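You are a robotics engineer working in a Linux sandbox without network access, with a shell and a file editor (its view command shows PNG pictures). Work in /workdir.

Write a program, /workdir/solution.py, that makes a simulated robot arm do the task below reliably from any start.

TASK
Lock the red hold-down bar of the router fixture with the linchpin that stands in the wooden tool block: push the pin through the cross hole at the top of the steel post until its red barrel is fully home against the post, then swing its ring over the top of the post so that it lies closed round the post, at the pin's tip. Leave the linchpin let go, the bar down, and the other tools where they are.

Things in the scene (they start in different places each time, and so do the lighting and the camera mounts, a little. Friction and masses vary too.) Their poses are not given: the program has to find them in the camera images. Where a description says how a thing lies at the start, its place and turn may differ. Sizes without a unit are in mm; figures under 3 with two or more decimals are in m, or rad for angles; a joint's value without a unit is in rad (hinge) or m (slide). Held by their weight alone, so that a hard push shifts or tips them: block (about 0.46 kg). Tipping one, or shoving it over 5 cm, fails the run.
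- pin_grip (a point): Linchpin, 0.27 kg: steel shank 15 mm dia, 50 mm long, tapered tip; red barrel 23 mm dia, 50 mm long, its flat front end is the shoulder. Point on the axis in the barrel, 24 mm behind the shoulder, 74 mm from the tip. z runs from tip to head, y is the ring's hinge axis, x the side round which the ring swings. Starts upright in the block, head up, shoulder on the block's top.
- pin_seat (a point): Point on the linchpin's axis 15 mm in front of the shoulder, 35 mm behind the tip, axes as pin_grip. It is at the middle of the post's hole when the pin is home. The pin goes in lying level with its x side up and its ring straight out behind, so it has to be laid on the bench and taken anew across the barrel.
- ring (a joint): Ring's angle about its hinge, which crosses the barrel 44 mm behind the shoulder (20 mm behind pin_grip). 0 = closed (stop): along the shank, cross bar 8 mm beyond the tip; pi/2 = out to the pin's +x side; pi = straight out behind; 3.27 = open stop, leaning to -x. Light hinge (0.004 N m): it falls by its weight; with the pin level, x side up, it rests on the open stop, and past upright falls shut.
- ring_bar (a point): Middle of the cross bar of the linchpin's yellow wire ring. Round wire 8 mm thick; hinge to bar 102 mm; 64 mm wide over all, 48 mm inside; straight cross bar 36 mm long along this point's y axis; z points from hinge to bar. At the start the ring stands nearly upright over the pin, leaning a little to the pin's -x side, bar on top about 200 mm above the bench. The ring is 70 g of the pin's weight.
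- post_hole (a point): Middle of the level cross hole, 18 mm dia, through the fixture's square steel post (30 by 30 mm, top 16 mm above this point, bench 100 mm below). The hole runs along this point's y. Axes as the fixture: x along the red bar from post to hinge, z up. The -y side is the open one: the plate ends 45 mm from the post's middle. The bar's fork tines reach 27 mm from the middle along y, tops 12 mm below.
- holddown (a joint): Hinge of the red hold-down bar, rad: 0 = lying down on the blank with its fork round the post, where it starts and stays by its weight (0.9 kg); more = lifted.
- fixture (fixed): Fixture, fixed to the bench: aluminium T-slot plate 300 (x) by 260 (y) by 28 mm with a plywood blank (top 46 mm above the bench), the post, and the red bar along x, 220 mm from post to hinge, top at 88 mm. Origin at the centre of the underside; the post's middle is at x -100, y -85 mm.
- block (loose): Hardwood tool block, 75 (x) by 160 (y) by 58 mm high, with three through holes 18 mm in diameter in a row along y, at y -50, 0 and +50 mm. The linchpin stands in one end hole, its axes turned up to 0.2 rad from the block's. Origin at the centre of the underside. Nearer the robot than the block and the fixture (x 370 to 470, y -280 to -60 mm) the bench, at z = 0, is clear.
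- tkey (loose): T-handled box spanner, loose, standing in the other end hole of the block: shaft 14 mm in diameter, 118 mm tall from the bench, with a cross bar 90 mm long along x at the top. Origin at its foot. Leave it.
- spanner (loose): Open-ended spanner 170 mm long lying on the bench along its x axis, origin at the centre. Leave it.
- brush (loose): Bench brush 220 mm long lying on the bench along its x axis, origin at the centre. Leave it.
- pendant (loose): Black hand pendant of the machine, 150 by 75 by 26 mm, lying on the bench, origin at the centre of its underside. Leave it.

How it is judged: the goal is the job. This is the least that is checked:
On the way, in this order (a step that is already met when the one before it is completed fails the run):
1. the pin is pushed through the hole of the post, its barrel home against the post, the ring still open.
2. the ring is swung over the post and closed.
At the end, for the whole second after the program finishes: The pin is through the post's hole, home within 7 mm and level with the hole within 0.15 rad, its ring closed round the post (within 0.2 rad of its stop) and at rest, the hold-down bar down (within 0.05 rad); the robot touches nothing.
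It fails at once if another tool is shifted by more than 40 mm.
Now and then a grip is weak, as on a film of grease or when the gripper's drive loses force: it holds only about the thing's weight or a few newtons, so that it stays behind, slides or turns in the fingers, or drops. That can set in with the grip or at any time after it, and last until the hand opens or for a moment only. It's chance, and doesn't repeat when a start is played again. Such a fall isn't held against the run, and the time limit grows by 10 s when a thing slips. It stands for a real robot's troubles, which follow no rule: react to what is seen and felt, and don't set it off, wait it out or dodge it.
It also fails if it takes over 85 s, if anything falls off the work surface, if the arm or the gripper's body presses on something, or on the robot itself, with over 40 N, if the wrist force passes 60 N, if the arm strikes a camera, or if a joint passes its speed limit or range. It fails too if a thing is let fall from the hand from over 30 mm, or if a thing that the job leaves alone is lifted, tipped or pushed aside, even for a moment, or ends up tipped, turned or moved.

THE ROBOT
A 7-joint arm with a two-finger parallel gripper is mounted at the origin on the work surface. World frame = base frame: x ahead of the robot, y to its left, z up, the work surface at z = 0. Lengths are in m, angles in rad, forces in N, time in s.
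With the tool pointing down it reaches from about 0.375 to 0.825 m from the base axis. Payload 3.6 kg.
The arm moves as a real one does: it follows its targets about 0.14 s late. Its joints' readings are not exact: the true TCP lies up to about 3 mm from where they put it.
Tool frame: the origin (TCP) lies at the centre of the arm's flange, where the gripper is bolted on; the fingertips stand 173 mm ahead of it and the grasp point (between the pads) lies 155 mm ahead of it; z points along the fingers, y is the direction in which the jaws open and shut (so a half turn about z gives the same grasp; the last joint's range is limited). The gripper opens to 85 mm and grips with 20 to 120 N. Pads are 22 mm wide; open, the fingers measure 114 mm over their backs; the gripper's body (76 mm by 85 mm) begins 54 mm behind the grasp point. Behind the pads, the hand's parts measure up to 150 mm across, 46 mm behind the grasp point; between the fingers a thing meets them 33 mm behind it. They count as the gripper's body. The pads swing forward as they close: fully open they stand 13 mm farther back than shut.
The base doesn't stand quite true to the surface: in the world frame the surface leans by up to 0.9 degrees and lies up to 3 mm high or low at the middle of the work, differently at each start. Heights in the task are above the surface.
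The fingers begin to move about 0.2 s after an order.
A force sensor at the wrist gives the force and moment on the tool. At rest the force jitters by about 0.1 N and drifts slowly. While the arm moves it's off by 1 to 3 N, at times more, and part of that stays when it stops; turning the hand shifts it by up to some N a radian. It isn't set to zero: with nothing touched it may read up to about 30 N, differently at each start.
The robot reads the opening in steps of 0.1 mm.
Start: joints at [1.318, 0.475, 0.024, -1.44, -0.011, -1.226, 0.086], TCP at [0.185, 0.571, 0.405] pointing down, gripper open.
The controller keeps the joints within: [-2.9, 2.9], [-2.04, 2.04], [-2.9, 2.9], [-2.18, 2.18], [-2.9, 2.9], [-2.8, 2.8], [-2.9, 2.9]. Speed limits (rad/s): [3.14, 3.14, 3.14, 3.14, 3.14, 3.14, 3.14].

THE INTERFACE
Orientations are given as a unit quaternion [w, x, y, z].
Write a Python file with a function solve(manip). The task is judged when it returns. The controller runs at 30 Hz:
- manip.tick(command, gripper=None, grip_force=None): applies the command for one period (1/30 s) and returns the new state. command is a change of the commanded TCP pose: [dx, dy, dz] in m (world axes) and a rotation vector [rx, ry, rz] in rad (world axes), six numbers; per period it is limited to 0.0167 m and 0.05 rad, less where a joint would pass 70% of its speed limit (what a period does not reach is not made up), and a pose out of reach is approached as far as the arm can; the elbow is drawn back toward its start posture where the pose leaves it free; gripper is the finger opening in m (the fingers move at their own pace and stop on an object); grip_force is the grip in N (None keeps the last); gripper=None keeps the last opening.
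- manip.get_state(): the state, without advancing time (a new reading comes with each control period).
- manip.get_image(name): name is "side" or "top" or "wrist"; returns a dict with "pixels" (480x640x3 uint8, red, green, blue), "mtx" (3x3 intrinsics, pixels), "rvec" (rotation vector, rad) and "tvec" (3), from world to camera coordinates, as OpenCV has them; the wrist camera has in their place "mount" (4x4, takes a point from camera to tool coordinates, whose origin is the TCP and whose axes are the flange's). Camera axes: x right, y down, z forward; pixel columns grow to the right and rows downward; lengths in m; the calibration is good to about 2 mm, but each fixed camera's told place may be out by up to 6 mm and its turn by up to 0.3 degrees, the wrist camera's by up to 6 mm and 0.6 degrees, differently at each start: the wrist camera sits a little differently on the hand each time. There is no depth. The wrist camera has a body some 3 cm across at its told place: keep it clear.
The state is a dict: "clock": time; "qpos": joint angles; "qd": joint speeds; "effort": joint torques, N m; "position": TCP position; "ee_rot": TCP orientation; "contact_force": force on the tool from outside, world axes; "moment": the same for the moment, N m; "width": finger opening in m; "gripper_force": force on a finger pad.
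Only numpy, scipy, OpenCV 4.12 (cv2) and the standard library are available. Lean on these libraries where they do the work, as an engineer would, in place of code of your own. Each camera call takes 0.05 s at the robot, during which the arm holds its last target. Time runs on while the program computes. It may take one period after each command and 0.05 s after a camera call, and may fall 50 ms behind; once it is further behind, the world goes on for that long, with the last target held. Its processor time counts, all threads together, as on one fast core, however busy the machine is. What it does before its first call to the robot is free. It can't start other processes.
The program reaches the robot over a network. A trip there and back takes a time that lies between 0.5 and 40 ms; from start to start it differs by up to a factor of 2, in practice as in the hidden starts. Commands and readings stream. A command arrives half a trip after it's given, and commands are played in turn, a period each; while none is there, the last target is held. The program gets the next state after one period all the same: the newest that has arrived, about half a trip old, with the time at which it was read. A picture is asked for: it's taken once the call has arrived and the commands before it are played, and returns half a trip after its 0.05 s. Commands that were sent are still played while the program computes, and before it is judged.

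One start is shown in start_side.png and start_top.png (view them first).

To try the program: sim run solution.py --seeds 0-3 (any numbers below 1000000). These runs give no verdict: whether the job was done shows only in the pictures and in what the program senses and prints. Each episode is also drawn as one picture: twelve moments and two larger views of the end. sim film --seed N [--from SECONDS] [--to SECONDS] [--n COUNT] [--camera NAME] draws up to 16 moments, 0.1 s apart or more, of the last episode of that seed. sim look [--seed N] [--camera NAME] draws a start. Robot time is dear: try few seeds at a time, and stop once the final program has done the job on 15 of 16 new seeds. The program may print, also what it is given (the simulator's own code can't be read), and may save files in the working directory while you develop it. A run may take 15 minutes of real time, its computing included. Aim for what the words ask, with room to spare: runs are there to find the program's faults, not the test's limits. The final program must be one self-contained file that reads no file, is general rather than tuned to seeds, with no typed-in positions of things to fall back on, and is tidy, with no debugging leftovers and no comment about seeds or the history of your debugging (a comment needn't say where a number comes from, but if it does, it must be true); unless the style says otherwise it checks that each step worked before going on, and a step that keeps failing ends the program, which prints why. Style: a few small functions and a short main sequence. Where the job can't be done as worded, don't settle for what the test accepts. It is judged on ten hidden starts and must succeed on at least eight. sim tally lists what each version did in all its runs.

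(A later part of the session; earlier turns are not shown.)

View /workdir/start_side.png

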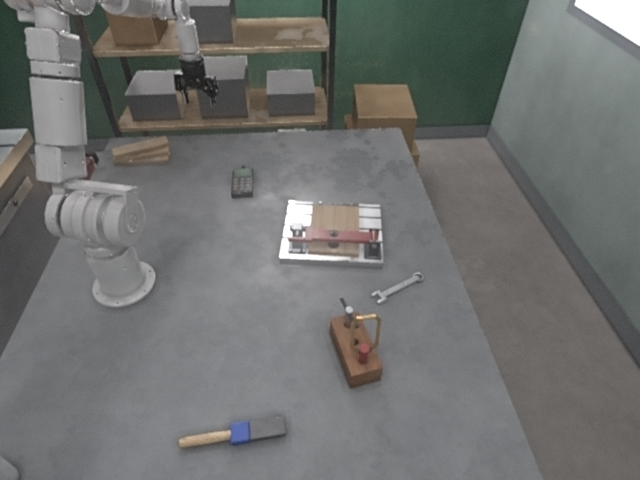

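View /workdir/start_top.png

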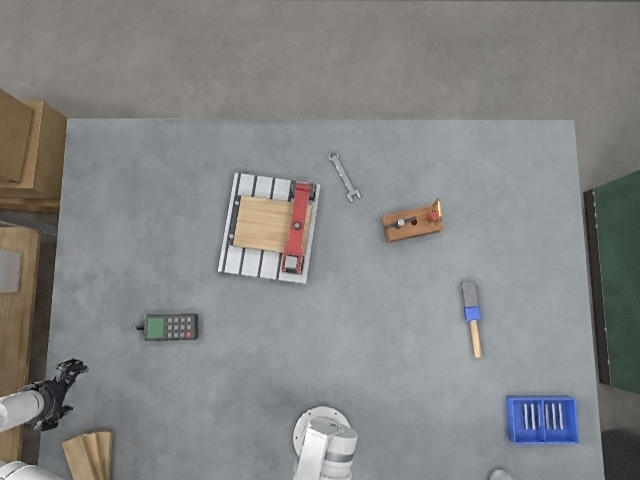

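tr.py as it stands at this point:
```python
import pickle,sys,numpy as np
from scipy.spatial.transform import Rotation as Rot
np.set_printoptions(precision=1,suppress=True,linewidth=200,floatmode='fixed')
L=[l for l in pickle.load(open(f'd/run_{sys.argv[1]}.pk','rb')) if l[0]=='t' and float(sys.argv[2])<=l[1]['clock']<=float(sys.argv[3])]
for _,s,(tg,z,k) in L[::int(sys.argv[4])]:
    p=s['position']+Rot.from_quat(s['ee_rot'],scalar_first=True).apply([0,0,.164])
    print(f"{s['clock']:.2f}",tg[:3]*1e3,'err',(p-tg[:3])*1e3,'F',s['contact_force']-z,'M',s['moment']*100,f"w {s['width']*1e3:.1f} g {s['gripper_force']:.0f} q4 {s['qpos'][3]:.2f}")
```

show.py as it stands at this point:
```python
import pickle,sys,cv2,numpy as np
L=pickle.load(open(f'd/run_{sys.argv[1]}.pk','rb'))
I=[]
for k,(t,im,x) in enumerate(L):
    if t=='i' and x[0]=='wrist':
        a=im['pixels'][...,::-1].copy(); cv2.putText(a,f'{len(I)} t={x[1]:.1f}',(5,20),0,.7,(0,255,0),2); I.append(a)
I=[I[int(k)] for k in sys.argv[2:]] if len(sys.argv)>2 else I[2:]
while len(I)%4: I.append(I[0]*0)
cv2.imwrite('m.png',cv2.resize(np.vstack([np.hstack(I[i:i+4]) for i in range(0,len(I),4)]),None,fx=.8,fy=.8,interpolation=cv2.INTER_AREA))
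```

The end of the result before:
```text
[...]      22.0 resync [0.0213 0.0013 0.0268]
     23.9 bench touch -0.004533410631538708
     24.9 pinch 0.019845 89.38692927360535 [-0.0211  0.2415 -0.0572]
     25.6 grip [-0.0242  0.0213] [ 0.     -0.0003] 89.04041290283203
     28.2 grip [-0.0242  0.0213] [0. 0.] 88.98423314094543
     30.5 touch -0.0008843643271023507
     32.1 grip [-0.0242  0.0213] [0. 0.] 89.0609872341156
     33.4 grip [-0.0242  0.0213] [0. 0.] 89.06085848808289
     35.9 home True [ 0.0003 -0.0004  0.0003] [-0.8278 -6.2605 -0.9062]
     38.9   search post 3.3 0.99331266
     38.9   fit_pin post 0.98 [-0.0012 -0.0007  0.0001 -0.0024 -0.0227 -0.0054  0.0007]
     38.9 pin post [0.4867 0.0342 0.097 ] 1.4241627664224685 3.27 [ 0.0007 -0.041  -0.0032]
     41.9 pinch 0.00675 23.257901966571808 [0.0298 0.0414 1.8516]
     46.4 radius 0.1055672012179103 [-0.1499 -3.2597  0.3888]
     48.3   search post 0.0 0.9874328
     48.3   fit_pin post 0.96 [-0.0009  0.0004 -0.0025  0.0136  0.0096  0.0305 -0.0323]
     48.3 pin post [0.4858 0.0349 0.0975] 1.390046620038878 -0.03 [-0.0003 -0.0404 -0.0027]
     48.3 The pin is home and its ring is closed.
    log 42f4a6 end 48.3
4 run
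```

```bash
cd /workdir; ls -t d | head -5; sim film --seed 18 --from 22 --to 24.5 --n 8 --camera wrist; python3 tr.py 42f4a6 17 23 4;python3 - <<'E'
import pickle,numpy as np
np.set_printoptions(precision=2,suppress=True,linewidth=200)
L=[l for l in pickle.load(open('d/run_42f4a6.pk','rb')) if l[0]=='t']
for l in L[::3]:
    if 10<l[1]['clock']<23: print(round(l[1]['clock'],2),l[1]['qpos'],np.abs(l[1]['qd']).max().round(2),l[2][0][3:],round(np.linalg.norm(l[1]['contact_force']-l[2][1]),1))
E
python3 show.py 42f4a6 3 4 5 6
```

```text
run_42f4a6.pk
run_cec0ed.pk
run_7f1f40.pk
run_a5fc33.pk
run_1d48e9.pk
picture: /workdir/pics/part_0_18.png
17.00 [ 409.8 -115.0   15.2] err [19.6 -1.0 31.7] F [-1.9  2.6  5.0] M [-75.5 -63.8  64.1] w 5.4 g 64 q4 -1.90
17.13 [ 409.8 -115.0   15.2] err [17.4 -1.2 27.4] F [-1.2  1.4  3.4] M [-78.8 -73.6  67.9] w 5.4 g 64 q4 -1.88
17.27 [ 409.8 -115.0   15.2] err [15.6 -1.0 25.7] F [-2.6  2.3  3.8] M [-78.5 -50.9  64.0] w 5.4 g 64 q4 -1.88
17.40 [ 409.8 -115.0   15.2] err [17.6 -1.9 26.6] F [-2.7  1.6  3.6] M [-84.7 -52.3  62.0] w 5.4 g 64 q4 -1.88
17.53 [ 409.8 -115.0   15.2] err [16.8 -2.0 26.5] F [-2.2  1.3 -0.5] M [-81.4 -30.4  60.5] w 17.4 g 0 q4 -1.89
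17.67 [ 409.8 -115.0   15.2] err [16.4 -2.3 26.6] F [-2.3  1.2 -0.4] M [-82.3 -30.4  59.9] w 30.0 g 0 q4 -1.89
17.80 [ 409.8 -115.0   22.3] err [16.2 -2.3 19.7] F [-2.1  1.1 -0.7] M [-82.0 -31.0  60.4] w 30.0 g 0 q4 -1.90
17.93 [ 409.8 -115.0   49.7] err [16.0 -2.9 -2.5] F [-1.0  0.2 -1.2] M [-82.5 -36.5  59.2] w 30.0 g 0 q4 -1.90
18.07 [ 409.8 -115.0   83.9] err [ 12.8  -3.0 -16.6] F [-1.5  1.2 -0.6] M [-82.2 -30.2  61.3] w 30.0 g 0 q4 -1.89
18.20 [ 409.8 -115.0  107.0] err [13.8 -4.0 -8.3] F [-2.4  0.7  1.2] M [-84.6 -29.6  60.2] w 30.0 g 0 q4 -1.87
18.33 [ 410.0 -115.1  110.2] err [14.5 -1.4 14.4] F [-2.4  3.0  0.7] M [-74.0 -32.0  60.8] w 30.0 g 0 q4 -1.85
18.47 [ 411.0 -115.7  110.2] err [13.7 -2.0 24.4] F [-1.6  1.2  0.1] M [-82.9 -30.3  60.0] w 30.0 g 0 q4 -1.85
18.60 [ 413.0 -117.0  110.2] err [12.9 -0.4 25.9] F [-1.5  1.4 -0.2] M [-82.0 -30.1  60.8] w 30.0 g 0 q4 -1.85
18.73 [ 415.8 -118.9  110.2] err [11.8  0.8 26.2] F [-1.8  1.1 -0.2] M [-82.0 -31.2  60.7] w 30.0 g 0 q4 -1.84
18.87 [ 419.4 -121.2  110.2] err [11.2  1.6 27.9] F [-2.3  1.6  0.1] M [-86.3 -32.3  60.0] w 30.0 g 0 q4 -1.83
19.00 [ 423.4 -123.9  110.2] err [11.2  3.9 28.0] F [-1.6  1.9 -0.8] M [-86.6 -32.6  57.8] w 30.0 g 0 q4 -1.82
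19.13 [ 427.8 -126.8  110.2] err [11.1  4.8 28.0] F [-1.4  1.7 -0.3] M [-88.2 -33.1  53.9] w 30.0 g 0 q4 -1.81
19.27 [ 432.1 -129.8  110.2] err [11.5  5.6 28.0] F [-0.1  0.8  0.1] M [-91.6 -34.9  48.1] w 30.0 g 0 q4 -1.79
19.40 [ 436.3 -132.7  110.2] err [12.3  6.0 28.0] F [-1.4  1.0  0.7] M [-94.3 -35.0  41.0] w 30.0 g 0 q4 -1.78
19.53 [ 440.1 -135.4  110.2] err [13.4  6.1 27.9] F [-0.1  0.7 -1.0] M [-97.9 -36.2  31.9] w 30.0 g 0 q4 -1.76
19.67 [ 443.3 -137.6  110.2] err [14.8  5.8 27.9] F [-0.4  1.9 -1.0] M [-99.9 -35.4  21.4] w 30.0 g 0 q4 -1.75
19.80 [ 445.6 -139.3  110.2] err [16.4  5.3 27.9] F [0.6 1.2 0.0] M [-101.8  -34.7   13.0] w 30.0 g 0 q4 -1.74
19.93 [ 447.1 -140.4  110.2] err [17.6  3.4 28.4] F [ 0.5 -0.5 -0.0] M [-104.9  -33.2    5.5] w 30.0 g 0 q4 -1.73
20.07 [ 447.6 -140.8  110.2] err [18.6  3.1 27.4] F [-0.6  0.1 -0.1] M [-103.4  -32.5    1.1] w 30.0 g 0 q4 -1.73
20.20 [ 447.6 -140.8  110.2] err [20.0  2.3 26.4] F [-0.2  0.1 -0.1] M [-103.1  -33.0   -1.8] w 30.0 g 0 q4 -1.73
20.33 [ 447.6 -140.8  110.2] err [22.3  1.6 27.3] F [ 0.2 -0.0 -0.1] M [-104.2  -34.2   -1.4] w 30.0 g 0 q4 -1.73
20.56 [ 448.3 -140.9  109.7] err [20.9  1.4 27.7] F [ 0.0 -0.2  0.2] M [-104.7  -32.8   -2.5] w 30.0 g 0 q4 -1.74
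20.69 [ 463.6 -143.1   97.9] err [ 5.9  3.8 38.6] F [-0.1 -0.5  0.3] M [-103.9  -31.3   -1.5] w 30.0 g 0 q4 -1.74
20.82 [ 492.3 -147.0   75.7] err [-13.9   6.8  53.4] F [-1.4 -0.7 -0.3] M [-105.2  -27.3   -1.6] w 39.7 g 0 q4 -1.73
20.96 [ 521.2 -150.3   53.6] err [-18.0   6.8  57.4] F [ 0.2 -0.6  1.7] M [-103.2  -30.4   -1.3] w 40.0 g 0 q4 -1.68
21.09 [ 536.6 -151.9   41.8] err [-4.6  4.3 47.5] F [0.3 0.1 0.3] M [-102.5  -32.7   -1.2] w 40.0 g 0 q4 -1.63
21.23 [ 537.3 -151.9   41.3] err [13.6  2.1 32.9] F [ 1.6  0.2 -0.6] M [-104.3  -40.1   -3.3] w 40.0 g 0 q4 -1.59
21.36 [ 537.3 -151.9   41.3] err [19.3  1.4 28.5] F [0.7 0.7 0.4] M [-102.8  -34.3   -2.1] w 40.0 g 0 q4 -1.58
21.49 [ 537.3 -151.9   41.3] err [20.7  1.3 25.8] F [-0.3  0.1 -0.4] M [-103.3  -33.3   -2.7] w 40.0 g 0 q4 -1.58
21.62 [ 537.3 -151.9   41.3] err [22.4  1.2 26.0] F [ 0.2  0.2 -0.0] M [-103.7  -34.3   -2.1] w 40.0 g 0 q4 -1.58
21.76 [ 537.3 -151.9   41.3] err [21.8  1.3 26.3] F [ 0.0  0.1 -0.1] M [-104.2  -33.3   -2.7] w 40.0 g 0 q4 -1.59
21.89 [ 537.3 -151.9   41.3] err [21.5  1.3 26.6] F [ 0.1  0.3 -0.2] M [-103.8  -33.4   -2.9] w 40.0 g 0 q4 -1.59
22.02 [ 537.3 -151.9   41.3] err [21.3  1.3 26.8] F [ 0.0  0.2 -0.2] M [-103.8  -33.6   -2.2] w 40.0 g 0 q4 -1.60
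22.16 [ 537.3 -151.9   41.3] err [19.7 -0.7 24.1] F [ 3.0 -0.4  2.7] M [-109.8  -51.2   -3.5] w 40.0 g 0 q4 -1.61
22.29 [ 537.3 -151.9   41.3] err [ 3.0 -0.2  7.7] F [-0.7  0.8 -1.0] M [-103.8  -27.9   -1.4] w 40.0 g 0 q4 -1.67
22.43 [ 537.3 -151.9   41.3] err [0.5 0.4 2.5] F [0.1 0.4 0.1] M [-102.7  -34.1   -1.0] w 40.0 g 0 q4 -1.68
22.56 [ 537.3 -151.9   41.3] err [-0.4  0.4 -0.2] F [ 0.2 -0.2 -0.2] M [-103.4  -33.5   -0.7] w 40.0 g 0 q4 -1.69
22.69 [ 537.3 -151.9   36.0] err [-0.7  0.3  4.0] F [-0.2  0.4  0.0] M [-101.8  -33.4   -0.4] w 40.0 g 0 q4 -1.69
22.82 [ 537.3 -151.9   24.2] err [-0.1  0.2 13.4] F [-0.2  0.4  0.0] M [-102.0  -32.0   -0.6] w 40.0 g 0 q4 -1.70
22.96 [ 537.3 -151.9   14.7] err [ 0.9  0.0 15.2] F [-0.3  1.0 -0.3] M [-101.8  -33.1   -1.5] w 40.0 g 0 q4 -1.70
10.1 [-0.36  0.6  -0.06 -1.35  0.04 -1.19  0.07] 0.04 [-0.49  0.    0.  ] 0.3
10.2 [-0.36  0.6  -0.06 -1.36  0.04 -1.19  0.07] 0.03 [-0.49  0.    0.  ] 0.8
10.3 [-0.36  0.6  -0.05 -1.36  0.03 -1.19  0.07] 0.04 [-0.49  0.    0.  ] 4.6
10.4 [-0.36  0.6  -0.05 -1.36  0.03 -1.19  0.07] 0.03 [-0.49  0.    0.  ] 9.8
10.5 [-0.37  0.6  -0.05 -1.36  0.03 -1.19  0.07] 0.03 [-0.49  0.    0.  ] 13.1
10.6 [-0.37  0.6  -0.04 -1.36  0.03 -1.19  0.07] 0.04 [-0.49  0.    0.  ] 6.7
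10.7 [-0.37  0.6  -0.04 -1.36  0.02 -1.19  0.08] 0.12 [-0.49  0.    0.  ] 4.6
10.8 [-0.37  0.59 -0.04 -1.35  0.02 -1.21  0.08] 0.2 [-0.49  0.    0.  ] 4.1
10.9 [-0.38  0.58 -0.03 -1.33  0.02 -1.23  0.08] 0.25 [-0.49  0.    0.  ] 3.3
11.0 [-0.38  0.57 -0.03 -1.32  0.02 -1.26  0.08] 0.27 [-0.49  0.    0.  ] 2.8
11.1 [-0.38  0.56 -0.02 -1.3   0.01 -1.28  0.09] 0.26 [-0.49  0.    0.  ] 3.2
11.2 [-0.38  0.55 -0.02 -1.28  0.01 -1.31  0.09] 0.21 [-0.49  0.    0.  ] 2.7
11.3 [-0.39  0.55 -0.01 -1.27  0.01 -1.32  0.09] 0.13 [-0.49  0.    0.  ] 2.9
11.4 [-0.39  0.55 -0.01 -1.26  0.   -1.33  0.09] 0.05 [-0.47  0.    0.  ] 3.2
11.5 [-0.39  0.55 -0.   -1.26  0.   -1.34  0.09] 0.12 [-0.43  0.    0.  ] 3.4
11.6 [-0.39  0.54  0.   -1.26 -0.   -1.34  0.07] 0.27 [-0.37  0.    0.  ] 3.0
11.7 [-0.4   0.54  0.02 -1.26 -0.01 -1.34  0.03] 0.43 [-0.29  0.    0.  ] 2.5
11.8 [-0.4   0.54  0.03 -1.26 -0.02 -1.34 -0.02] 0.58 [-0.2  0.   0. ] 2.9
11.9 [-0.4   0.54  0.05 -1.26 -0.03 -1.34 -0.09] 0.72 [-0.09  0.    0.  ] 3.2
12.0 [-0.4   0.53  0.07 -1.27 -0.04 -1.34 -0.17] 0.85 [0.03 0.   0.  ] 3.3
12.1 [-0.41  0.53  0.1  -1.27 -0.05 -1.34 -0.26] 0.96 [0.16 0.   0.  ] 2.9
12.2 [-0.41  0.53  0.12 -1.28 -0.06 -1.34 -0.36] 1.05 [0.3 0.  0. ] 2.2
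12.3 [-0.41  0.53  0.15 -1.28 -0.08 -1.34 -0.47] 1.1 [0.44 0.   0.  ] 3.8
12.4 [-0.42  0.52  0.18 -1.28 -0.09 -1.34 -0.58] 1.12 [0.57 0.   0.  ] 2.1
12.5 [-0.42  0.52  0.2  -1.29 -0.1  -1.34 -0.69] 1.13 [0.71 0.   0.  ] 3.3
12.6 [-0.42  0.52  0.23 -1.29 -0.11 -1.34 -0.8 ] 1.1 [0.83 0.   0.  ] 3.8
12.7 [-0.42  0.52  0.25 -1.3  -0.12 -1.34 -0.91] 1.05 [0.94 0.   0.  ] 4.1
12.8 [-0.42  0.52  0.27 -1.3  -0.13 -1.34 -1.01] 0.98 [1.04 0.   0.  ] 3.3
12.9 [-0.42  0.52  0.28 -1.3  -0.14 -1.34 -1.1 ] 0.88 [1.13 0.   0.  ] 4.9
13.0 [-0.42  0.51  0.3  -1.3  -0.15 -1.34 -1.18] 0.75 [1.19 0.   0.  ] 4.5
13.1 [-0.41  0.51  0.3  -1.3  -0.15 -1.34 -1.25] 0.6 [1.24 0.   0.  ] 5.0
13.2 [-0.41  0.51  0.31 -1.3  -0.15 -1.34 -1.3 ] 0.45 [1.27 0.   0.  ] 5.2
13.3 [-0.41  0.51  0.31 -1.3  -0.15 -1.34 -1.34] 0.27 [1.27 0.   0.  ] 4.5
13.4 [-0.4   0.51  0.3  -1.3  -0.15 -1.34 -1.36] 0.12 [1.27 0.   0.  ] 3.7
13.5 [-0.39  0.51  0.29 -1.31 -0.15 -1.33 -1.37] 0.24 [1.27 0.   0.  ] 3.2
13.6 [-0.39  0.52  0.28 -1.34 -0.15 -1.3  -1.37] 0.37 [1.27 0.   0.  ] 4.1
13.7 [-0.38  0.54  0.27 -1.36 -0.15 -1.26 -1.37] 0.37 [1.27 0.   0.  ] 5.0
13.8 [-0.37  0.55  0.26 -1.38 -0.14 -1.23 -1.37] 0.22 [ 1.27 -0.01  0.  ] 5.0
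13.9 [-0.36  0.55  0.25 -1.4  -0.14 -1.21 -1.38] 0.28 [ 1.27 -0.04  0.  ] 2.9
14.0 [-0.36  0.54  0.23 -1.43 -0.13 -1.16 -1.38] 0.57 [ 1.27 -0.1   0.  ] 3.6
14.1 [-0.35  0.51  0.21 -1.5  -0.12 -1.09 -1.38] 0.87 [ 1.27 -0.17  0.  ] 4.4
14.2 [-0.33  0.46  0.19 -1.59 -0.12 -0.98 -1.38] 1.19 [ 1.27 -0.24  0.  ] 4.2
14.3 [-0.31  0.41  0.15 -1.7  -0.11 -0.85 -1.38] 1.4 [ 1.27 -0.33  0.  ] 4.4
14.4 [-0.28  0.36  0.12 -1.82 -0.12 -0.71 -1.36] 1.54 [ 1.27 -0.41  0.  ] 4.1
14.5 [-0.24  0.31  0.07 -1.94 -0.13 -0.55 -1.34] 1.54 [ 1.27 -0.48  0.  ] 4.0
14.6 [-0.18  0.28  0.01 -2.05 -0.16 -0.4  -1.3 ] 1.47 [ 1.27 -0.54  0.  ] 4.8
14.7 [-0.07  0.27 -0.1  -2.13 -0.15 -0.26 -1.29] 1.4 [ 1.27 -0.58  0.  ] 5.6
14.8 [ 0.06  0.28 -0.24 -2.17 -0.02 -0.17 -1.4 ] 1.66 [ 1.27 -0.6   0.  ] 6.1
14.9 [ 0.14  0.29 -0.33 -2.18  0.14 -0.12 -1.55] 1.29 [ 1.27 -0.6   0.  ] 6.6
15.0 [ 0.17  0.29 -0.37 -2.18  0.23 -0.1  -1.64] 0.61 [ 1.27 -0.6   0.  ] 5.3
15.1 [ 0.19  0.3  -0.38 -2.18  0.29 -0.1  -1.7 ] 0.7 [ 1.27 -0.6   0.  ] 5.4
15.2 [ 0.19  0.31 -0.39 -2.18  0.38 -0.09 -1.79] 1.16 [ 1.27 -0.6   0.  ] 5.8
15.3 [ 0.19  0.31 -0.4  -2.18  0.53 -0.09 -1.94] 1.72 [ 1.27 -0.6   0.  ] 5.8
15.4 [ 0.18  0.32 -0.41 -2.18  0.71 -0.09 -2.13] 2.03 [ 1.27 -0.6   0.  ] 5.6
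15.5 [ 0.17  0.33 -0.42 -2.18  0.91 -0.09 -2.34] 2.12 [ 1.27 -0.6   0.  ] 5.9
15.6 [ 0.16  0.34 -0.44 -2.18  1.11 -0.11 -2.56] 2.2 [ 1.27 -0.6   0.  ] 6.1
15.7 [ 0.17  0.36 -0.49 -2.18  1.3  -0.14 -2.76] 1.51 [ 1.27 -0.6   0.  ] 6.4
15.8 [ 0.19  0.38 -0.54 -2.18  1.39 -0.17 -2.86] 0.43 [ 1.27 -0.6   0.  ] 5.3
15.9 [ 0.22  0.4  -0.57 -2.18  1.43 -0.18 -2.89] 0.26 [ 1.27 -0.6   0.  ] 6.0
16.0 [ 0.24  0.41 -0.59 -2.18  1.44 -0.19 -2.89] 0.18 [ 1.27 -0.59  0.  ] 5.2
16.1 [ 0.26  0.42 -0.61 -2.18  1.44 -0.2  -2.89] 0.31 [ 1.27 -0.56  0.  ] 4.7
16.2 [ 0.29  0.44 -0.64 -2.18  1.39 -0.22 -2.82] 0.95 [ 1.27 -0.51  0.  ] 5.9
16.3 [ 0.35  0.48 -0.7  -2.15  1.31 -0.27 -2.71] 1.24 [ 1.27 -0.44  0.  ] 4.2
16.4 [ 0.4   0.53 -0.77 -2.12  1.21 -0.35 -2.58] 1.18 [ 1.27 -0.36  0.  ] 4.1
16.5 [ 0.44  0.6  -0.83 -2.08  1.13 -0.44 -2.48] 0.93 [ 1.27 -0.27  0.  ] 6.1
16.6 [ 0.45  0.66 -0.87 -2.04  1.05 -0.54 -2.39] 0.96 [ 1.27 -0.19  0.  ] 6.9
16.7 [ 0.45  0.71 -0.88 -2.    0.99 -0.63 -2.32] 0.87 [ 1.27 -0.11  0.  ] 6.1
16.8 [ 0.43  0.75 -0.88 -1.96  0.93 -0.71 -2.26] 0.7 [ 1.27 -0.05  0.  ] 7.8
16.9 [ 0.41  0.78 -0.87 -1.92  0.88 -0.77 -2.22] 0.47 [ 1.27 -0.01  0.  ] 3.1
17.0 [ 0.39  0.8  -0.85 -1.9   0.83 -0.81 -2.18] 0.39 [1.27 0.   0.  ] 6.0
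17.1 [ 0.38  0.8  -0.83 -1.88  0.8  -0.83 -2.15] 0.29 [1.27 0.   0.  ] 3.4
17.2 [ 0.36  0.8  -0.8  -1.88  0.77 -0.83 -2.13] 0.25 [1.27 0.   0.  ] 3.1
17.3 [ 0.35  0.79 -0.78 -1.88  0.75 -0.82 -2.11] 0.22 [1.27 0.   0.  ] 5.3
17.4 [ 0.34  0.78 -0.76 -1.88  0.72 -0.81 -2.09] 0.2 [1.27 0.   0.  ] 4.8
17.5 [ 0.33  0.77 -0.74 -1.89  0.71 -0.8  -2.07] 0.19 [1.27 0.   0.  ] 2.7
17.6 [ 0.32  0.76 -0.73 -1.89  0.69 -0.79 -2.06] 0.18 [1.27 0.   0.  ] 2.4
17.7 [ 0.31  0.75 -0.71 -1.89  0.67 -0.79 -2.04] 0.17 [1.27 0.   0.  ] 2.6
17.8 [ 0.3   0.74 -0.69 -1.9   0.65 -0.78 -2.03] 0.17 [1.27 0.   0.  ] 2.5
17.9 [ 0.3   0.72 -0.68 -1.9   0.63 -0.78 -2.01] 0.25 [1.27 0.   0.  ] 3.0
18.0 [ 0.3   0.7  -0.68 -1.9   0.6  -0.79 -1.98] 0.37 [1.27 0.   0.  ] 3.0
18.1 [ 0.31  0.66 -0.69 -1.89  0.56 -0.83 -1.94] 0.45 [1.27 0.   0.  ] 2.5
18.2 [ 0.32  0.62 -0.71 -1.87  0.51 -0.87 -1.9 ] 0.45 [1.27 0.   0.  ] 2.8
18.3 [ 0.34  0.58 -0.71 -1.86  0.47 -0.91 -1.87] 0.33 [1.27 0.   0.  ] 3.8
18.4 [ 0.34  0.56 -0.71 -1.85  0.44 -0.93 -1.84] 0.22 [1.25 0.   0.  ] 2.9
18.5 [ 0.34  0.55 -0.7  -1.85  0.43 -0.93 -1.82] 0.28 [1.21 0.   0.  ] 1.9
18.6 [ 0.33  0.54 -0.69 -1.85  0.42 -0.93 -1.78] 0.42 [1.14 0.   0.  ] 2.1
18.7 [ 0.33  0.54 -0.68 -1.84  0.41 -0.93 -1.73] 0.59 [1.06 0.   0.  ] 2.5
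18.8 [ 0.32  0.54 -0.68 -1.84  0.41 -0.94 -1.66] 0.74 [0.95 0.   0.  ] 2.5
18.9 [ 0.32  0.54 -0.68 -1.83  0.42 -0.94 -1.58] 0.88 [0.84 0.   0.  ] 2.8
19.0 [ 0.31  0.55 -0.68 -1.82  0.43 -0.95 -1.49] 1.0 [0.71 0.   0.  ] 2.6
19.1 [ 0.31  0.56 -0.69 -1.81  0.44 -0.95 -1.38] 1.1 [0.58 0.   0.  ] 2.0
19.2 [ 0.31  0.57 -0.7  -1.8   0.45 -0.96 -1.27] 1.17 [0.44 0.   0.  ] 1.7
19.3 [ 0.31  0.58 -0.71 -1.79  0.47 -0.97 -1.15] 1.2 [0.3 0.  0. ] 1.2
19.4 [ 0.31  0.59 -0.72 -1.78  0.48 -0.97 -1.03] 1.21 [0.17 0.   0.  ] 1.9
19.5 [ 0.3   0.6  -0.73 -1.77  0.5  -0.98 -0.91] 1.18 [0.05 0.   0.  ] 1.7
19.6 [ 0.3   0.61 -0.74 -1.76  0.51 -0.99 -0.79] 1.12 [-0.05  0.    0.  ] 1.4
19.7 [ 0.3   0.62 -0.74 -1.75  0.52 -0.99 -0.68] 1.03 [-0.14  0.    0.  ] 1.6
19.8 [ 0.29  0.62 -0.74 -1.74  0.52 -0.99 -0.59] 0.91 [-0.22  0.    0.  ] 1.3
19.9 [ 0.29  0.63 -0.74 -1.73  0.53 -0.99 -0.5 ] 0.76 [-0.27  0.    0.  ] 1.0
20.0 [ 0.28  0.63 -0.74 -1.73  0.53 -0.99 -0.44] 0.59 [-0.29  0.    0.  ] 0.4
20.1 [ 0.28  0.63 -0.73 -1.73  0.52 -0.99 -0.39] 0.41 [-0.3  0.   0. ] 0.7
20.2 [ 0.27  0.62 -0.71 -1.73  0.51 -0.99 -0.35] 0.24 [-0.3  0.   0. ] 0.3
20.3 [ 0.26  0.61 -0.7  -1.73  0.49 -0.98 -0.33] 0.19 [-0.3  0.   0. ] 0.4
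20.4 [ 0.25  0.6  -0.68 -1.73  0.48 -0.97 -0.32] 0.19 [-0.3  0.   0. ] 0.2
20.59 [ 0.23  0.59 -0.65 -1.74  0.45 -0.97 -0.3 ] 0.09 [-0.3  0.   0. ] 0.2
20.69 [ 0.22  0.59 -0.64 -1.74  0.44 -0.96 -0.29] 0.18 [-0.3  0.   0. ] 0.6
20.79 [ 0.2   0.59 -0.61 -1.74  0.44 -0.96 -0.28] 0.31 [-0.3  0.   0. ] 1.5
20.89 [ 0.18  0.62 -0.57 -1.71  0.44 -0.95 -0.28] 0.4 [-0.3  0.   0. ] 0.8
20.99 [ 0.14  0.66 -0.53 -1.67  0.43 -0.94 -0.26] 0.44 [-0.29  0.    0.  ] 0.9
21.09 [ 0.11  0.7  -0.49 -1.63  0.43 -0.92 -0.25] 0.38 [-0.29  0.    0.  ] 0.4
21.19 [ 0.09  0.73 -0.46 -1.6   0.42 -0.91 -0.24] 0.26 [-0.29  0.    0.  ] 1.3
21.29 [ 0.07  0.74 -0.44 -1.58  0.41 -0.91 -0.23] 0.18 [-0.29  0.    0.  ] 1.0
21.39 [ 0.06  0.74 -0.42 -1.58  0.4  -0.91 -0.21] 0.15 [-0.29  0.    0.  ] 1.2
21.49 [ 0.06  0.74 -0.41 -1.58  0.38 -0.9  -0.2 ] 0.15 [-0.29  0.    0.  ] 0.5
21.59 [ 0.05  0.74 -0.4  -1.58  0.37 -0.9  -0.2 ] 0.13 [-0.29  0.    0.  ] 0.5
21.69 [ 0.04  0.73 -0.38 -1.59  0.36 -0.89 -0.19] 0.13 [-0.29  0.    0.  ] 0.2
21.79 [ 0.03  0.73 -0.37 -1.59  0.35 -0.89 -0.18] 0.13 [-0.29  0.    0.  ] 0.4
21.89 [ 0.03  0.72 -0.36 -1.59  0.34 -0.89 -0.17] 0.12 [-0.29  0.    0.  ] 0.3
21.99 [ 0.02  0.72 -0.35 -1.6   0.33 -0.89 -0.16] 0.12 [-0.29  0.    0.  ] 0.2
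22.09 [ 0.01  0.71 -0.33 -1.6   0.32 -0.88 -0.15] 0.11 [-0.29  0.    0.  ] 0.7
22.19 [ 0.01  0.71 -0.33 -1.63  0.31 -0.85 -0.15] 0.55 [-0.29  0.    0.  ] 0.8
22.29 [ 0.01  0.71 -0.32 -1.67  0.3  -0.81 -0.15] 0.27 [-0.29  0.    0.  ] 1.4
22.39 [ 0.01  0.71 -0.31 -1.68  0.29 -0.79 -0.14] 0.1 [-0.29  0.    0.  ] 0.6
22.49 [ 0.01  0.71 -0.3  -1.69  0.28 -0.79 -0.14] 0.09 [-0.29  0.    0.  ] 0.3
22.59 [ 0.    0.71 -0.3  -1.69  0.27 -0.78 -0.13] 0.09 [-0.29  0.    0.  ] 0.2
22.69 [-0.    0.71 -0.29 -1.69  0.26 -0.78 -0.12] 0.09 [-0.29  0.    0.  ] 0.4
22.79 [-0.01  0.71 -0.28 -1.7   0.26 -0.77 -0.12] 0.11 [-0.29  0.    0.  ] 0.4
22.89 [-0.02  0.71 -0.27 -1.7   0.25 -0.76 -0.11] 0.17 [-0.29  0.    0.  ] 0.9
22.99 [-0.02  0.72 -0.25 -1.71  0.25 -0.74 -0.11] 0.17 [-0.29  0.    0.  ] 0.9
```

View /workdir/pics/part_0_18.png

View /workdir/m.png

```bash
cd /workdir; sim film --seed 18 --from 22 --to 24.5 --n 6 --camera side;  python3 tr.py 42f4a6 14 17 2; cat > fo.py <<'E'
import pickle,sys,numpy as np
L=[l for l in pickle.load(open(f'd/run_{sys.argv[1]}.pk','rb')) if l[0]=='t']
print([(round(l[1]['clock'],1),round(np.linalg.norm(l[1]['contact_force']-l[2][1]))) for l in L[::2] if np.linalg.norm(l[1]['contact_force']-l[2][1])>10])
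E
python3 fo.py 42f4a6; python3 fo.py 7f1f40; python3 tr.py 42f4a6 23 25 2
```

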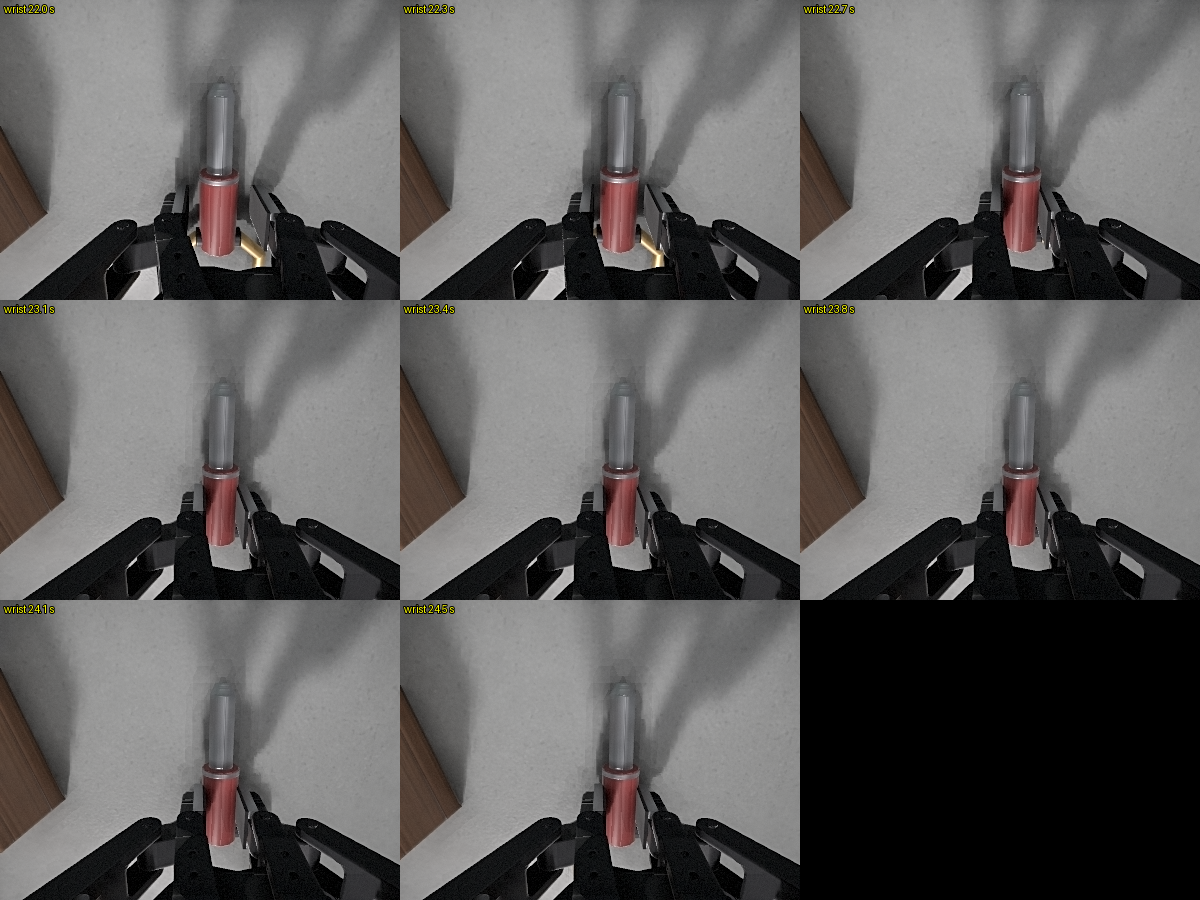

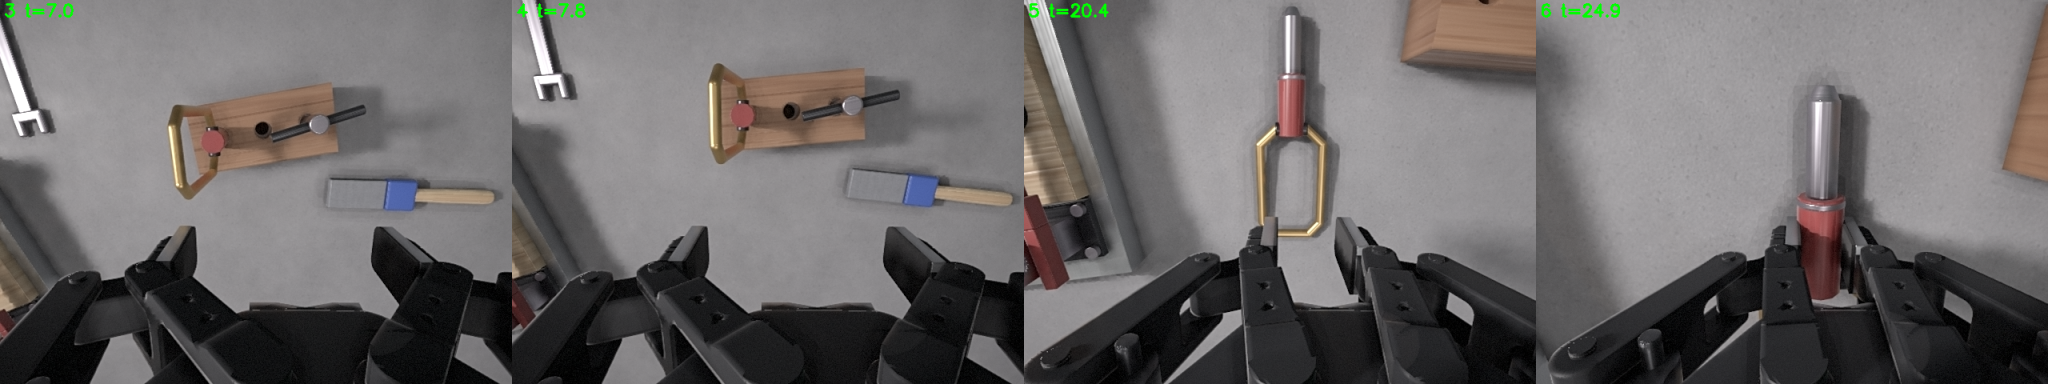

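```text
picture: /workdir/pics/part_1_18.png
14.00 [ 600.5 -173.9  200.1] err [16.1 -5.0  4.2] F [-1.4  1.4 -3.0] M [-80.4 -28.3  56.0] w 5.4 g 59 q4 -1.43
14.07 [ 591.8 -171.2  196.4] err [20.3 -6.7  5.2] F [-2.0  0.9 -3.8] M [-84.2 -24.5  53.5] w 5.4 g 59 q4 -1.47
14.13 [ 581.9 -168.1  192.3] err [23.2 -8.0  6.6] F [-2.5  1.7 -2.9] M [-81.9 -22.8  50.6] w 5.4 g 59 q4 -1.52
14.20 [ 571.3 -164.8  187.8] err [25.5 -8.8  7.8] F [-1.9  1.9 -3.3] M [-82.8  -9.4  48.4] w 5.4 g 59 q4 -1.59
14.27 [ 560.3 -161.4  183.2] err [27.6 -9.3  8.8] F [-2.2  1.3 -3.7] M [-77.1  -2.2  43.7] w 5.4 g 59 q4 -1.66
14.33 [ 549.4 -158.0  178.6] err [28.8 -9.1  9.3] F [-2.2  1.3 -2.9] M [-79.9  10.0  38.6] w 5.4 g 59 q4 -1.74
14.40 [ 538.8 -154.7  174.2] err [29.3 -8.2  9.8] F [-2.8  1.7  2.4] M [-80.9   7.5  34.5] w 5.4 g 59 q4 -1.82
14.47 [ 528.9 -151.7  170.1] err [28.7 -8.2  9.9] F [-2.9  1.5 -1.0] M [-81.6   3.9  30.3] w 5.4 g 59 q4 -1.90
14.53 [ 520.1 -149.0  166.4] err [26.5 -8.0  9.0] F [-4.0  2.3 -1.7] M [-72.3  21.3  25.9] w 5.4 g 59 q4 -1.98
14.60 [ 512.7 -146.7  163.3] err [23.4 -7.4  7.6] F [-3.4  1.1 -3.2] M [-68.1  32.8  22.0] w 5.4 g 59 q4 -2.05
14.67 [ 506.9 -145.0  160.8] err [19.5 -6.2  5.9] F [-3.9  1.7 -3.1] M [-73.6  41.8  14.4] w 5.4 g 59 q4 -2.11
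14.73 [ 502.9 -143.8  159.2] err [14.8 -3.7  4.3] F [-4.3  2.6 -3.3] M [-73.0  55.4   8.7] w 5.4 g 59 q4 -2.15
14.80 [ 500.8 -143.1  158.3] err [10.8 -1.0  3.5] F [-4.3  1.5 -4.1] M [-62.4  55.2  11.6] w 5.4 g 59 q4 -2.17
14.87 [ 500.5 -143.0  158.0] err [6.5 0.6 2.4] F [-4.2  1.8 -3.6] M [-62.1  59.5   8.8] w 5.4 g 59 q4 -2.17
14.93 [ 499.4 -142.7  156.7] err [4.6 0.8 3.1] F [-4.5  1.7 -3.8] M [-64.2  63.4   5.8] w 5.4 g 59 q4 -2.18
15.00 [ 497.4 -142.1  153.9] err [5.2 0.3 5.5] F [-3.6  1.9 -3.3] M [-64.5  59.3   4.6] w 5.4 g 59 q4 -2.18
15.07 [ 494.5 -141.1  150.0] err [ 7.0 -0.6  8.7] F [-4.2  2.1 -2.7] M [-63.4  53.0   5.7] w 5.4 g 59 q4 -2.18
15.13 [ 490.7 -140.0  144.9] err [ 9.1 -1.4 11.8] F [-3.8  1.9 -2.4] M [-66.7  51.5   3.6] w 5.4 g 59 q4 -2.18
15.20 [ 486.3 -138.6  139.0] err [11.0 -2.2 14.5] F [-4.8  1.8 -2.7] M [-66.5  54.1   2.5] w 5.4 g 59 q4 -2.18
15.27 [ 481.3 -137.1  132.3] err [12.6 -2.7 16.8] F [-4.4  1.4 -3.2] M [-68.0  53.6   1.6] w 5.4 g 59 q4 -2.18
15.33 [ 476.0 -135.4  125.2] err [14.1 -2.4 18.5] F [-3.6  2.0 -4.1] M [-67.4  55.1   2.6] w 5.4 g 59 q4 -2.18
15.40 [ 470.6 -133.7  117.9] err [15.5 -2.7 20.3] F [-3.8  1.6 -3.8] M [-63.4  59.8   5.0] w 5.4 g 59 q4 -2.18
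15.47 [ 465.2 -132.1  110.6] err [17.1 -3.6 22.6] F [-4.3  2.2 -3.6] M [-64.1  54.5   4.4] w 5.4 g 59 q4 -2.18
15.53 [ 460.0 -130.5  103.7] err [18.3 -4.1 24.5] F [-4.4  2.5 -4.0] M [-64.6  54.7   5.2] w 5.4 g 59 q4 -2.18
15.60 [ 455.3 -129.0   97.4] err [19.1 -4.6 26.2] F [-3.8  2.3 -4.1] M [-64.4  53.8   4.7] w 5.4 g 59 q4 -2.18
15.67 [ 451.2 -127.8   91.9] err [19.1 -5.6 27.0] F [-3.9  1.3 -3.8] M [-59.5  57.0   9.0] w 5.4 g 59 q4 -2.18
15.73 [ 447.8 -126.7   87.3] err [18.8 -7.5 27.6] F [-4.1  2.2 -4.3] M [-58.2  58.3   9.0] w 5.4 g 59 q4 -2.18
15.80 [ 445.3 -126.0   84.0] err [18.7 -9.7 28.4] F [-3.5  0.2 -3.9] M [-74.2  51.9  -2.1] w 5.4 g 59 q4 -2.18
15.87 [ 443.8 -125.5   81.9] err [18.8 -8.7 28.5] F [-3.4  1.0 -3.2] M [-69.2  52.4   1.8] w 5.4 g 59 q4 -2.18
15.93 [ 443.3 -125.3   81.2] err [18.4 -7.1 27.7] F [-4.3  1.5 -3.2] M [-69.2  53.2   1.7] w 5.4 g 59 q4 -2.18
16.00 [ 442.9 -125.2   80.6] err [18.3 -4.9 27.1] F [-4.0  1.0 -3.2] M [-73.4  55.2   0.4] w 5.4 g 59 q4 -2.18
16.07 [ 442.0 -124.9   78.7] err [19.2 -2.6 28.1] F [-3.8  1.4 -3.1] M [-69.9  49.6   3.1] w 5.4 g 59 q4 -2.18
16.13 [ 440.4 -124.5   75.7] err [19.1 -1.1 29.5] F [-3.2  1.8 -3.1] M [-62.7  43.4  13.0] w 5.4 g 59 q4 -2.18
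16.20 [ 438.4 -123.8   71.6] err [18.9 -1.8 31.3] F [-4.1  2.0 -3.7] M [-65.4  51.2   9.5] w 5.4 g 59 q4 -2.18
16.27 [ 435.8 -123.0   66.6] err [20.1 -2.9 33.8] F [-3.3  1.3 -2.9] M [-71.1  42.5   9.4] w 5.4 g 59 q4 -2.16
16.33 [ 432.9 -122.1   60.9] err [21.5 -3.3 36.0] F [-4.3  1.4 -1.9] M [-76.7  35.4   9.1] w 5.4 g 59 q4 -2.15
16.40 [ 429.8 -121.1   54.7] err [23.1 -2.7 38.0] F [-4.1 -0.0  0.4] M [-102.0   -1.5    7.0] w 5.4 g 59 q4 -2.12
16.47 [ 426.5 -120.1   48.2] err [25.0 -1.9 39.9] F [-3.7  2.4  6.3] M [-101.5  -52.2   20.3] w 5.4 g 60 q4 -2.10
16.53 [ 423.3 -119.1   41.8] err [25.7 -2.2 41.1] F [-4.9  2.3  5.6] M [-102.0  -48.5   23.2] w 5.4 g 60 q4 -2.07
16.60 [ 420.2 -118.2   35.6] err [25.6 -1.9 41.2] F [-4.4  2.5  4.8] M [-98.7 -51.1  29.8] w 5.4 g 61 q4 -2.04
16.67 [ 417.3 -117.3   29.9] err [25.3 -1.5 40.9] F [-4.2  1.2  3.9] M [-101.5  -41.8   31.7] w 5.4 g 61 q4 -2.01
16.73 [ 414.7 -116.5   24.9] err [24.7 -0.7 39.9] F [-2.9  1.4  2.7] M [-101.6  -42.2   37.6] w 5.4 g 62 q4 -1.98
16.80 [ 412.6 -115.9   20.8] err [23.5 -1.0 38.8] F [-4.9  2.1  5.8] M [-92.3 -55.4  45.9] w 5.4 g 63 q4 -1.96
16.87 [ 411.1 -115.4   17.7] err [22.3 -1.2 37.0] F [-3.2  1.7  3.8] M [-85.6 -58.0  53.9] w 5.4 g 63 q4 -1.93
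16.93 [ 410.1 -115.1   15.9] err [21.0 -1.1 34.5] F [-2.0  1.7  3.2] M [-79.7 -56.3  57.9] w 5.4 g 64 q4 -1.91
17.00 [ 409.8 -115.0   15.2] err [19.6 -1.0 31.7] F [-1.9  2.6  5.0] M [-75.5 -63.8  64.1] w 5.4 g 64 q4 -1.90
[(10.4, 11), (10.5, 13), (10.6, 10), (23.9, 19), (24.0, 31), (24.1, 27), (24.1, 11)]
[(11.1, 11), (11.1, 11), (22.2, 16), (22.3, 17)]
23.02 [ 537.3 -151.9   13.3] err [ 0.5  0.1 10.8] F [0.1 0.3 0.1] M [-102.7  -33.0   -1.2] w 40.0 g 0 q4 -1.71
23.09 [ 537.3 -151.9   13.3] err [0.2 0.1 5.8] F [ 0.3 -0.1 -0.9] M [-103.1  -33.8   -0.6] w 40.0 g 0 q4 -1.71
23.16 [ 537.3 -151.9   12.8] err [-0.1  0.1  3.2] F [-0.7  0.3 -0.7] M [-104.1  -34.0   -1.0] w 40.0 g 0 q4 -1.71
23.23 [ 537.3 -151.9   11.8] err [-0.1  0.0  2.8] F [-0.1  0.3  0.1] M [-101.9  -33.5   -0.5] w 40.0 g 0 q4 -1.72
23.29 [ 537.3 -151.9   10.8] err [-0.0 -0.0  3.0] F [-0.5  0.4  0.1] M [-102.1  -33.3   -0.7] w 40.0 g 0 q4 -1.72
23.36 [ 537.3 -151.9    9.8] err [-0.0 -0.0  3.0] F [0.0 0.1 0.2] M [-102.6  -33.2   -0.9] w 40.0 g 0 q4 -1.72
23.43 [ 537.3 -151.9    8.8] err [-0.1  0.0  2.9] F [ 0.2  0.1 -0.0] M [-103.4  -33.2   -0.5] w 40.0 g 0 q4 -1.72
23.49 [ 537.3 -151.9    7.8] err [-0.1  0.0  2.8] F [-0.1  0.3  0.0] M [-102.0  -32.9   -0.9] w 40.0 g 0 q4 -1.72
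23.56 [ 537.3 -151.9    6.8] err [-0.1  0.0  2.8] F [-0.3  0.3 -0.2] M [-103.2  -33.7   -0.6] w 40.0 g 0 q4 -1.72
23.62 [ 537.3 -151.9    5.8] err [-0.2  0.0  2.7] F [-0.4  0.1 -0.3] M [-103.5  -33.6    0.1] w 40.0 g 0 q4 -1.72
23.69 [ 537.3 -151.9    4.8] err [-0.2  0.0  2.7] F [-0.3  0.1 -0.2] M [-103.9  -32.6    0.0] w 40.0 g 0 q4 -1.73
23.76 [ 537.3 -151.9    3.8] err [-0.2  0.1  2.7] F [-0.2 -0.0 -0.3] M [-103.3  -33.5   -0.9] w 40.0 g 0 q4 -1.73
23.82 [ 537.3 -151.9    2.8] err [-0.2  0.0  2.6] F [-0.1  0.2 -0.2] M [-104.3  -33.9   -0.5] w 40.0 g 0 q4 -1.73
23.89 [ 537.3 -151.9    1.8] err [-0.1  0.0  3.0] F [-1.3  1.1  6.9] M [-66.7   5.6   4.7] w 40.0 g 3 q4 -1.73
23.96 [ 537.3 -151.9    5.8] err [-0.1  0.0 -1.2] F [-5.0  3.4 25.3] M [17.5 40.1 11.3] w 40.0 g 12 q4 -1.73
24.02 [ 537.3 -151.9    7.8] err [-0.0  0.0 -3.3] F [-7.5  4.8 34.0] M [71.4 87.5 18.5] w 40.0 g 17 q4 -1.73
24.09 [ 537.3 -151.9    8.8] err [-0.1  0.0 -4.1] F [-3.8  2.8 18.2] M [-10.8  27.5   8.6] w 40.0 g 9 q4 -1.73
24.16 [ 537.3 -151.9    8.8] err [-0.1  0.0 -4.0] F [-0.2  0.6  4.5] M [-80.2 -33.8   0.4] w 40.0 g 2 q4 -1.73
24.23 [ 537.3 -151.9    8.8] err [-0.2  0.0 -3.9] F [0.0 0.4 0.2] M [-97.5 -38.9  -0.8] w 40.0 g 0 q4 -1.73
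24.29 [ 537.3 -151.9    8.8] err [-0.7 -0.0 -3.5] F [-0.1  0.2  0.0] M [-103.9  -32.8   -0.4] w 40.0 g 0 q4 -1.73
24.36 [ 537.3 -151.9    8.8] err [-0.8 -0.1 -2.8] F [-0.3  0.2 -0.4] M [-103.7  -33.9    0.3] w 40.0 g 0 q4 -1.73
24.43 [ 537.3 -151.9    8.8] err [-0.6 -0.1 -2.1] F [-0.0  0.5 -0.0] M [-103.2  -34.0   -0.3] w 40.0 g 0 q4 -1.74
24.49 [ 537.3 -151.9    8.8] err [-0.5 -0.1 -1.4] F [-0.3  0.1 -0.1] M [-102.8  -33.2    0.0] w 40.0 g 0 q4 -1.74
24.56 [ 537.3 -151.9    8.8] err [-0.4 -0.1 -1.0] F [-0.0  0.1 -0.4] M [-103.8  -33.7   -0.8] w 37.5 g 0 q4 -1.74
24.62 [ 537.3 -151.9    8.8] err [-0.4 -0.0 -0.6] F [-0.0  0.1 -0.4] M [-103.6  -33.6   -0.5] w 27.9 g 0 q4 -1.74
24.69 [ 537.3 -151.9    8.8] err [-0.4  0.0 -0.0] F [ 0.1  0.1 -1.0] M [-106.2  -32.1   -0.4] w 19.8 g 90 q4 -1.74
24.76 [ 537.3 -151.9    8.8] err [-0.5  0.0 -0.1] F [-0.1  0.1  0.3] M [-105.6  -36.1   -0.6] w 19.8 g 89 q4 -1.74
24.82 [ 537.3 -151.9    8.8] err [-0.5  0.0 -0.0] F [0.1 0.1 0.2] M [-106.2  -35.0   -0.7] w 19.8 g 89 q4 -1.74
24.89 [ 537.3 -151.9    8.8] err [-0.5  0.0 -0.1] F [0.1 0.2 0.4] M [-105.5  -32.0    0.2] w 19.8 g 89 q4 -1.74
```

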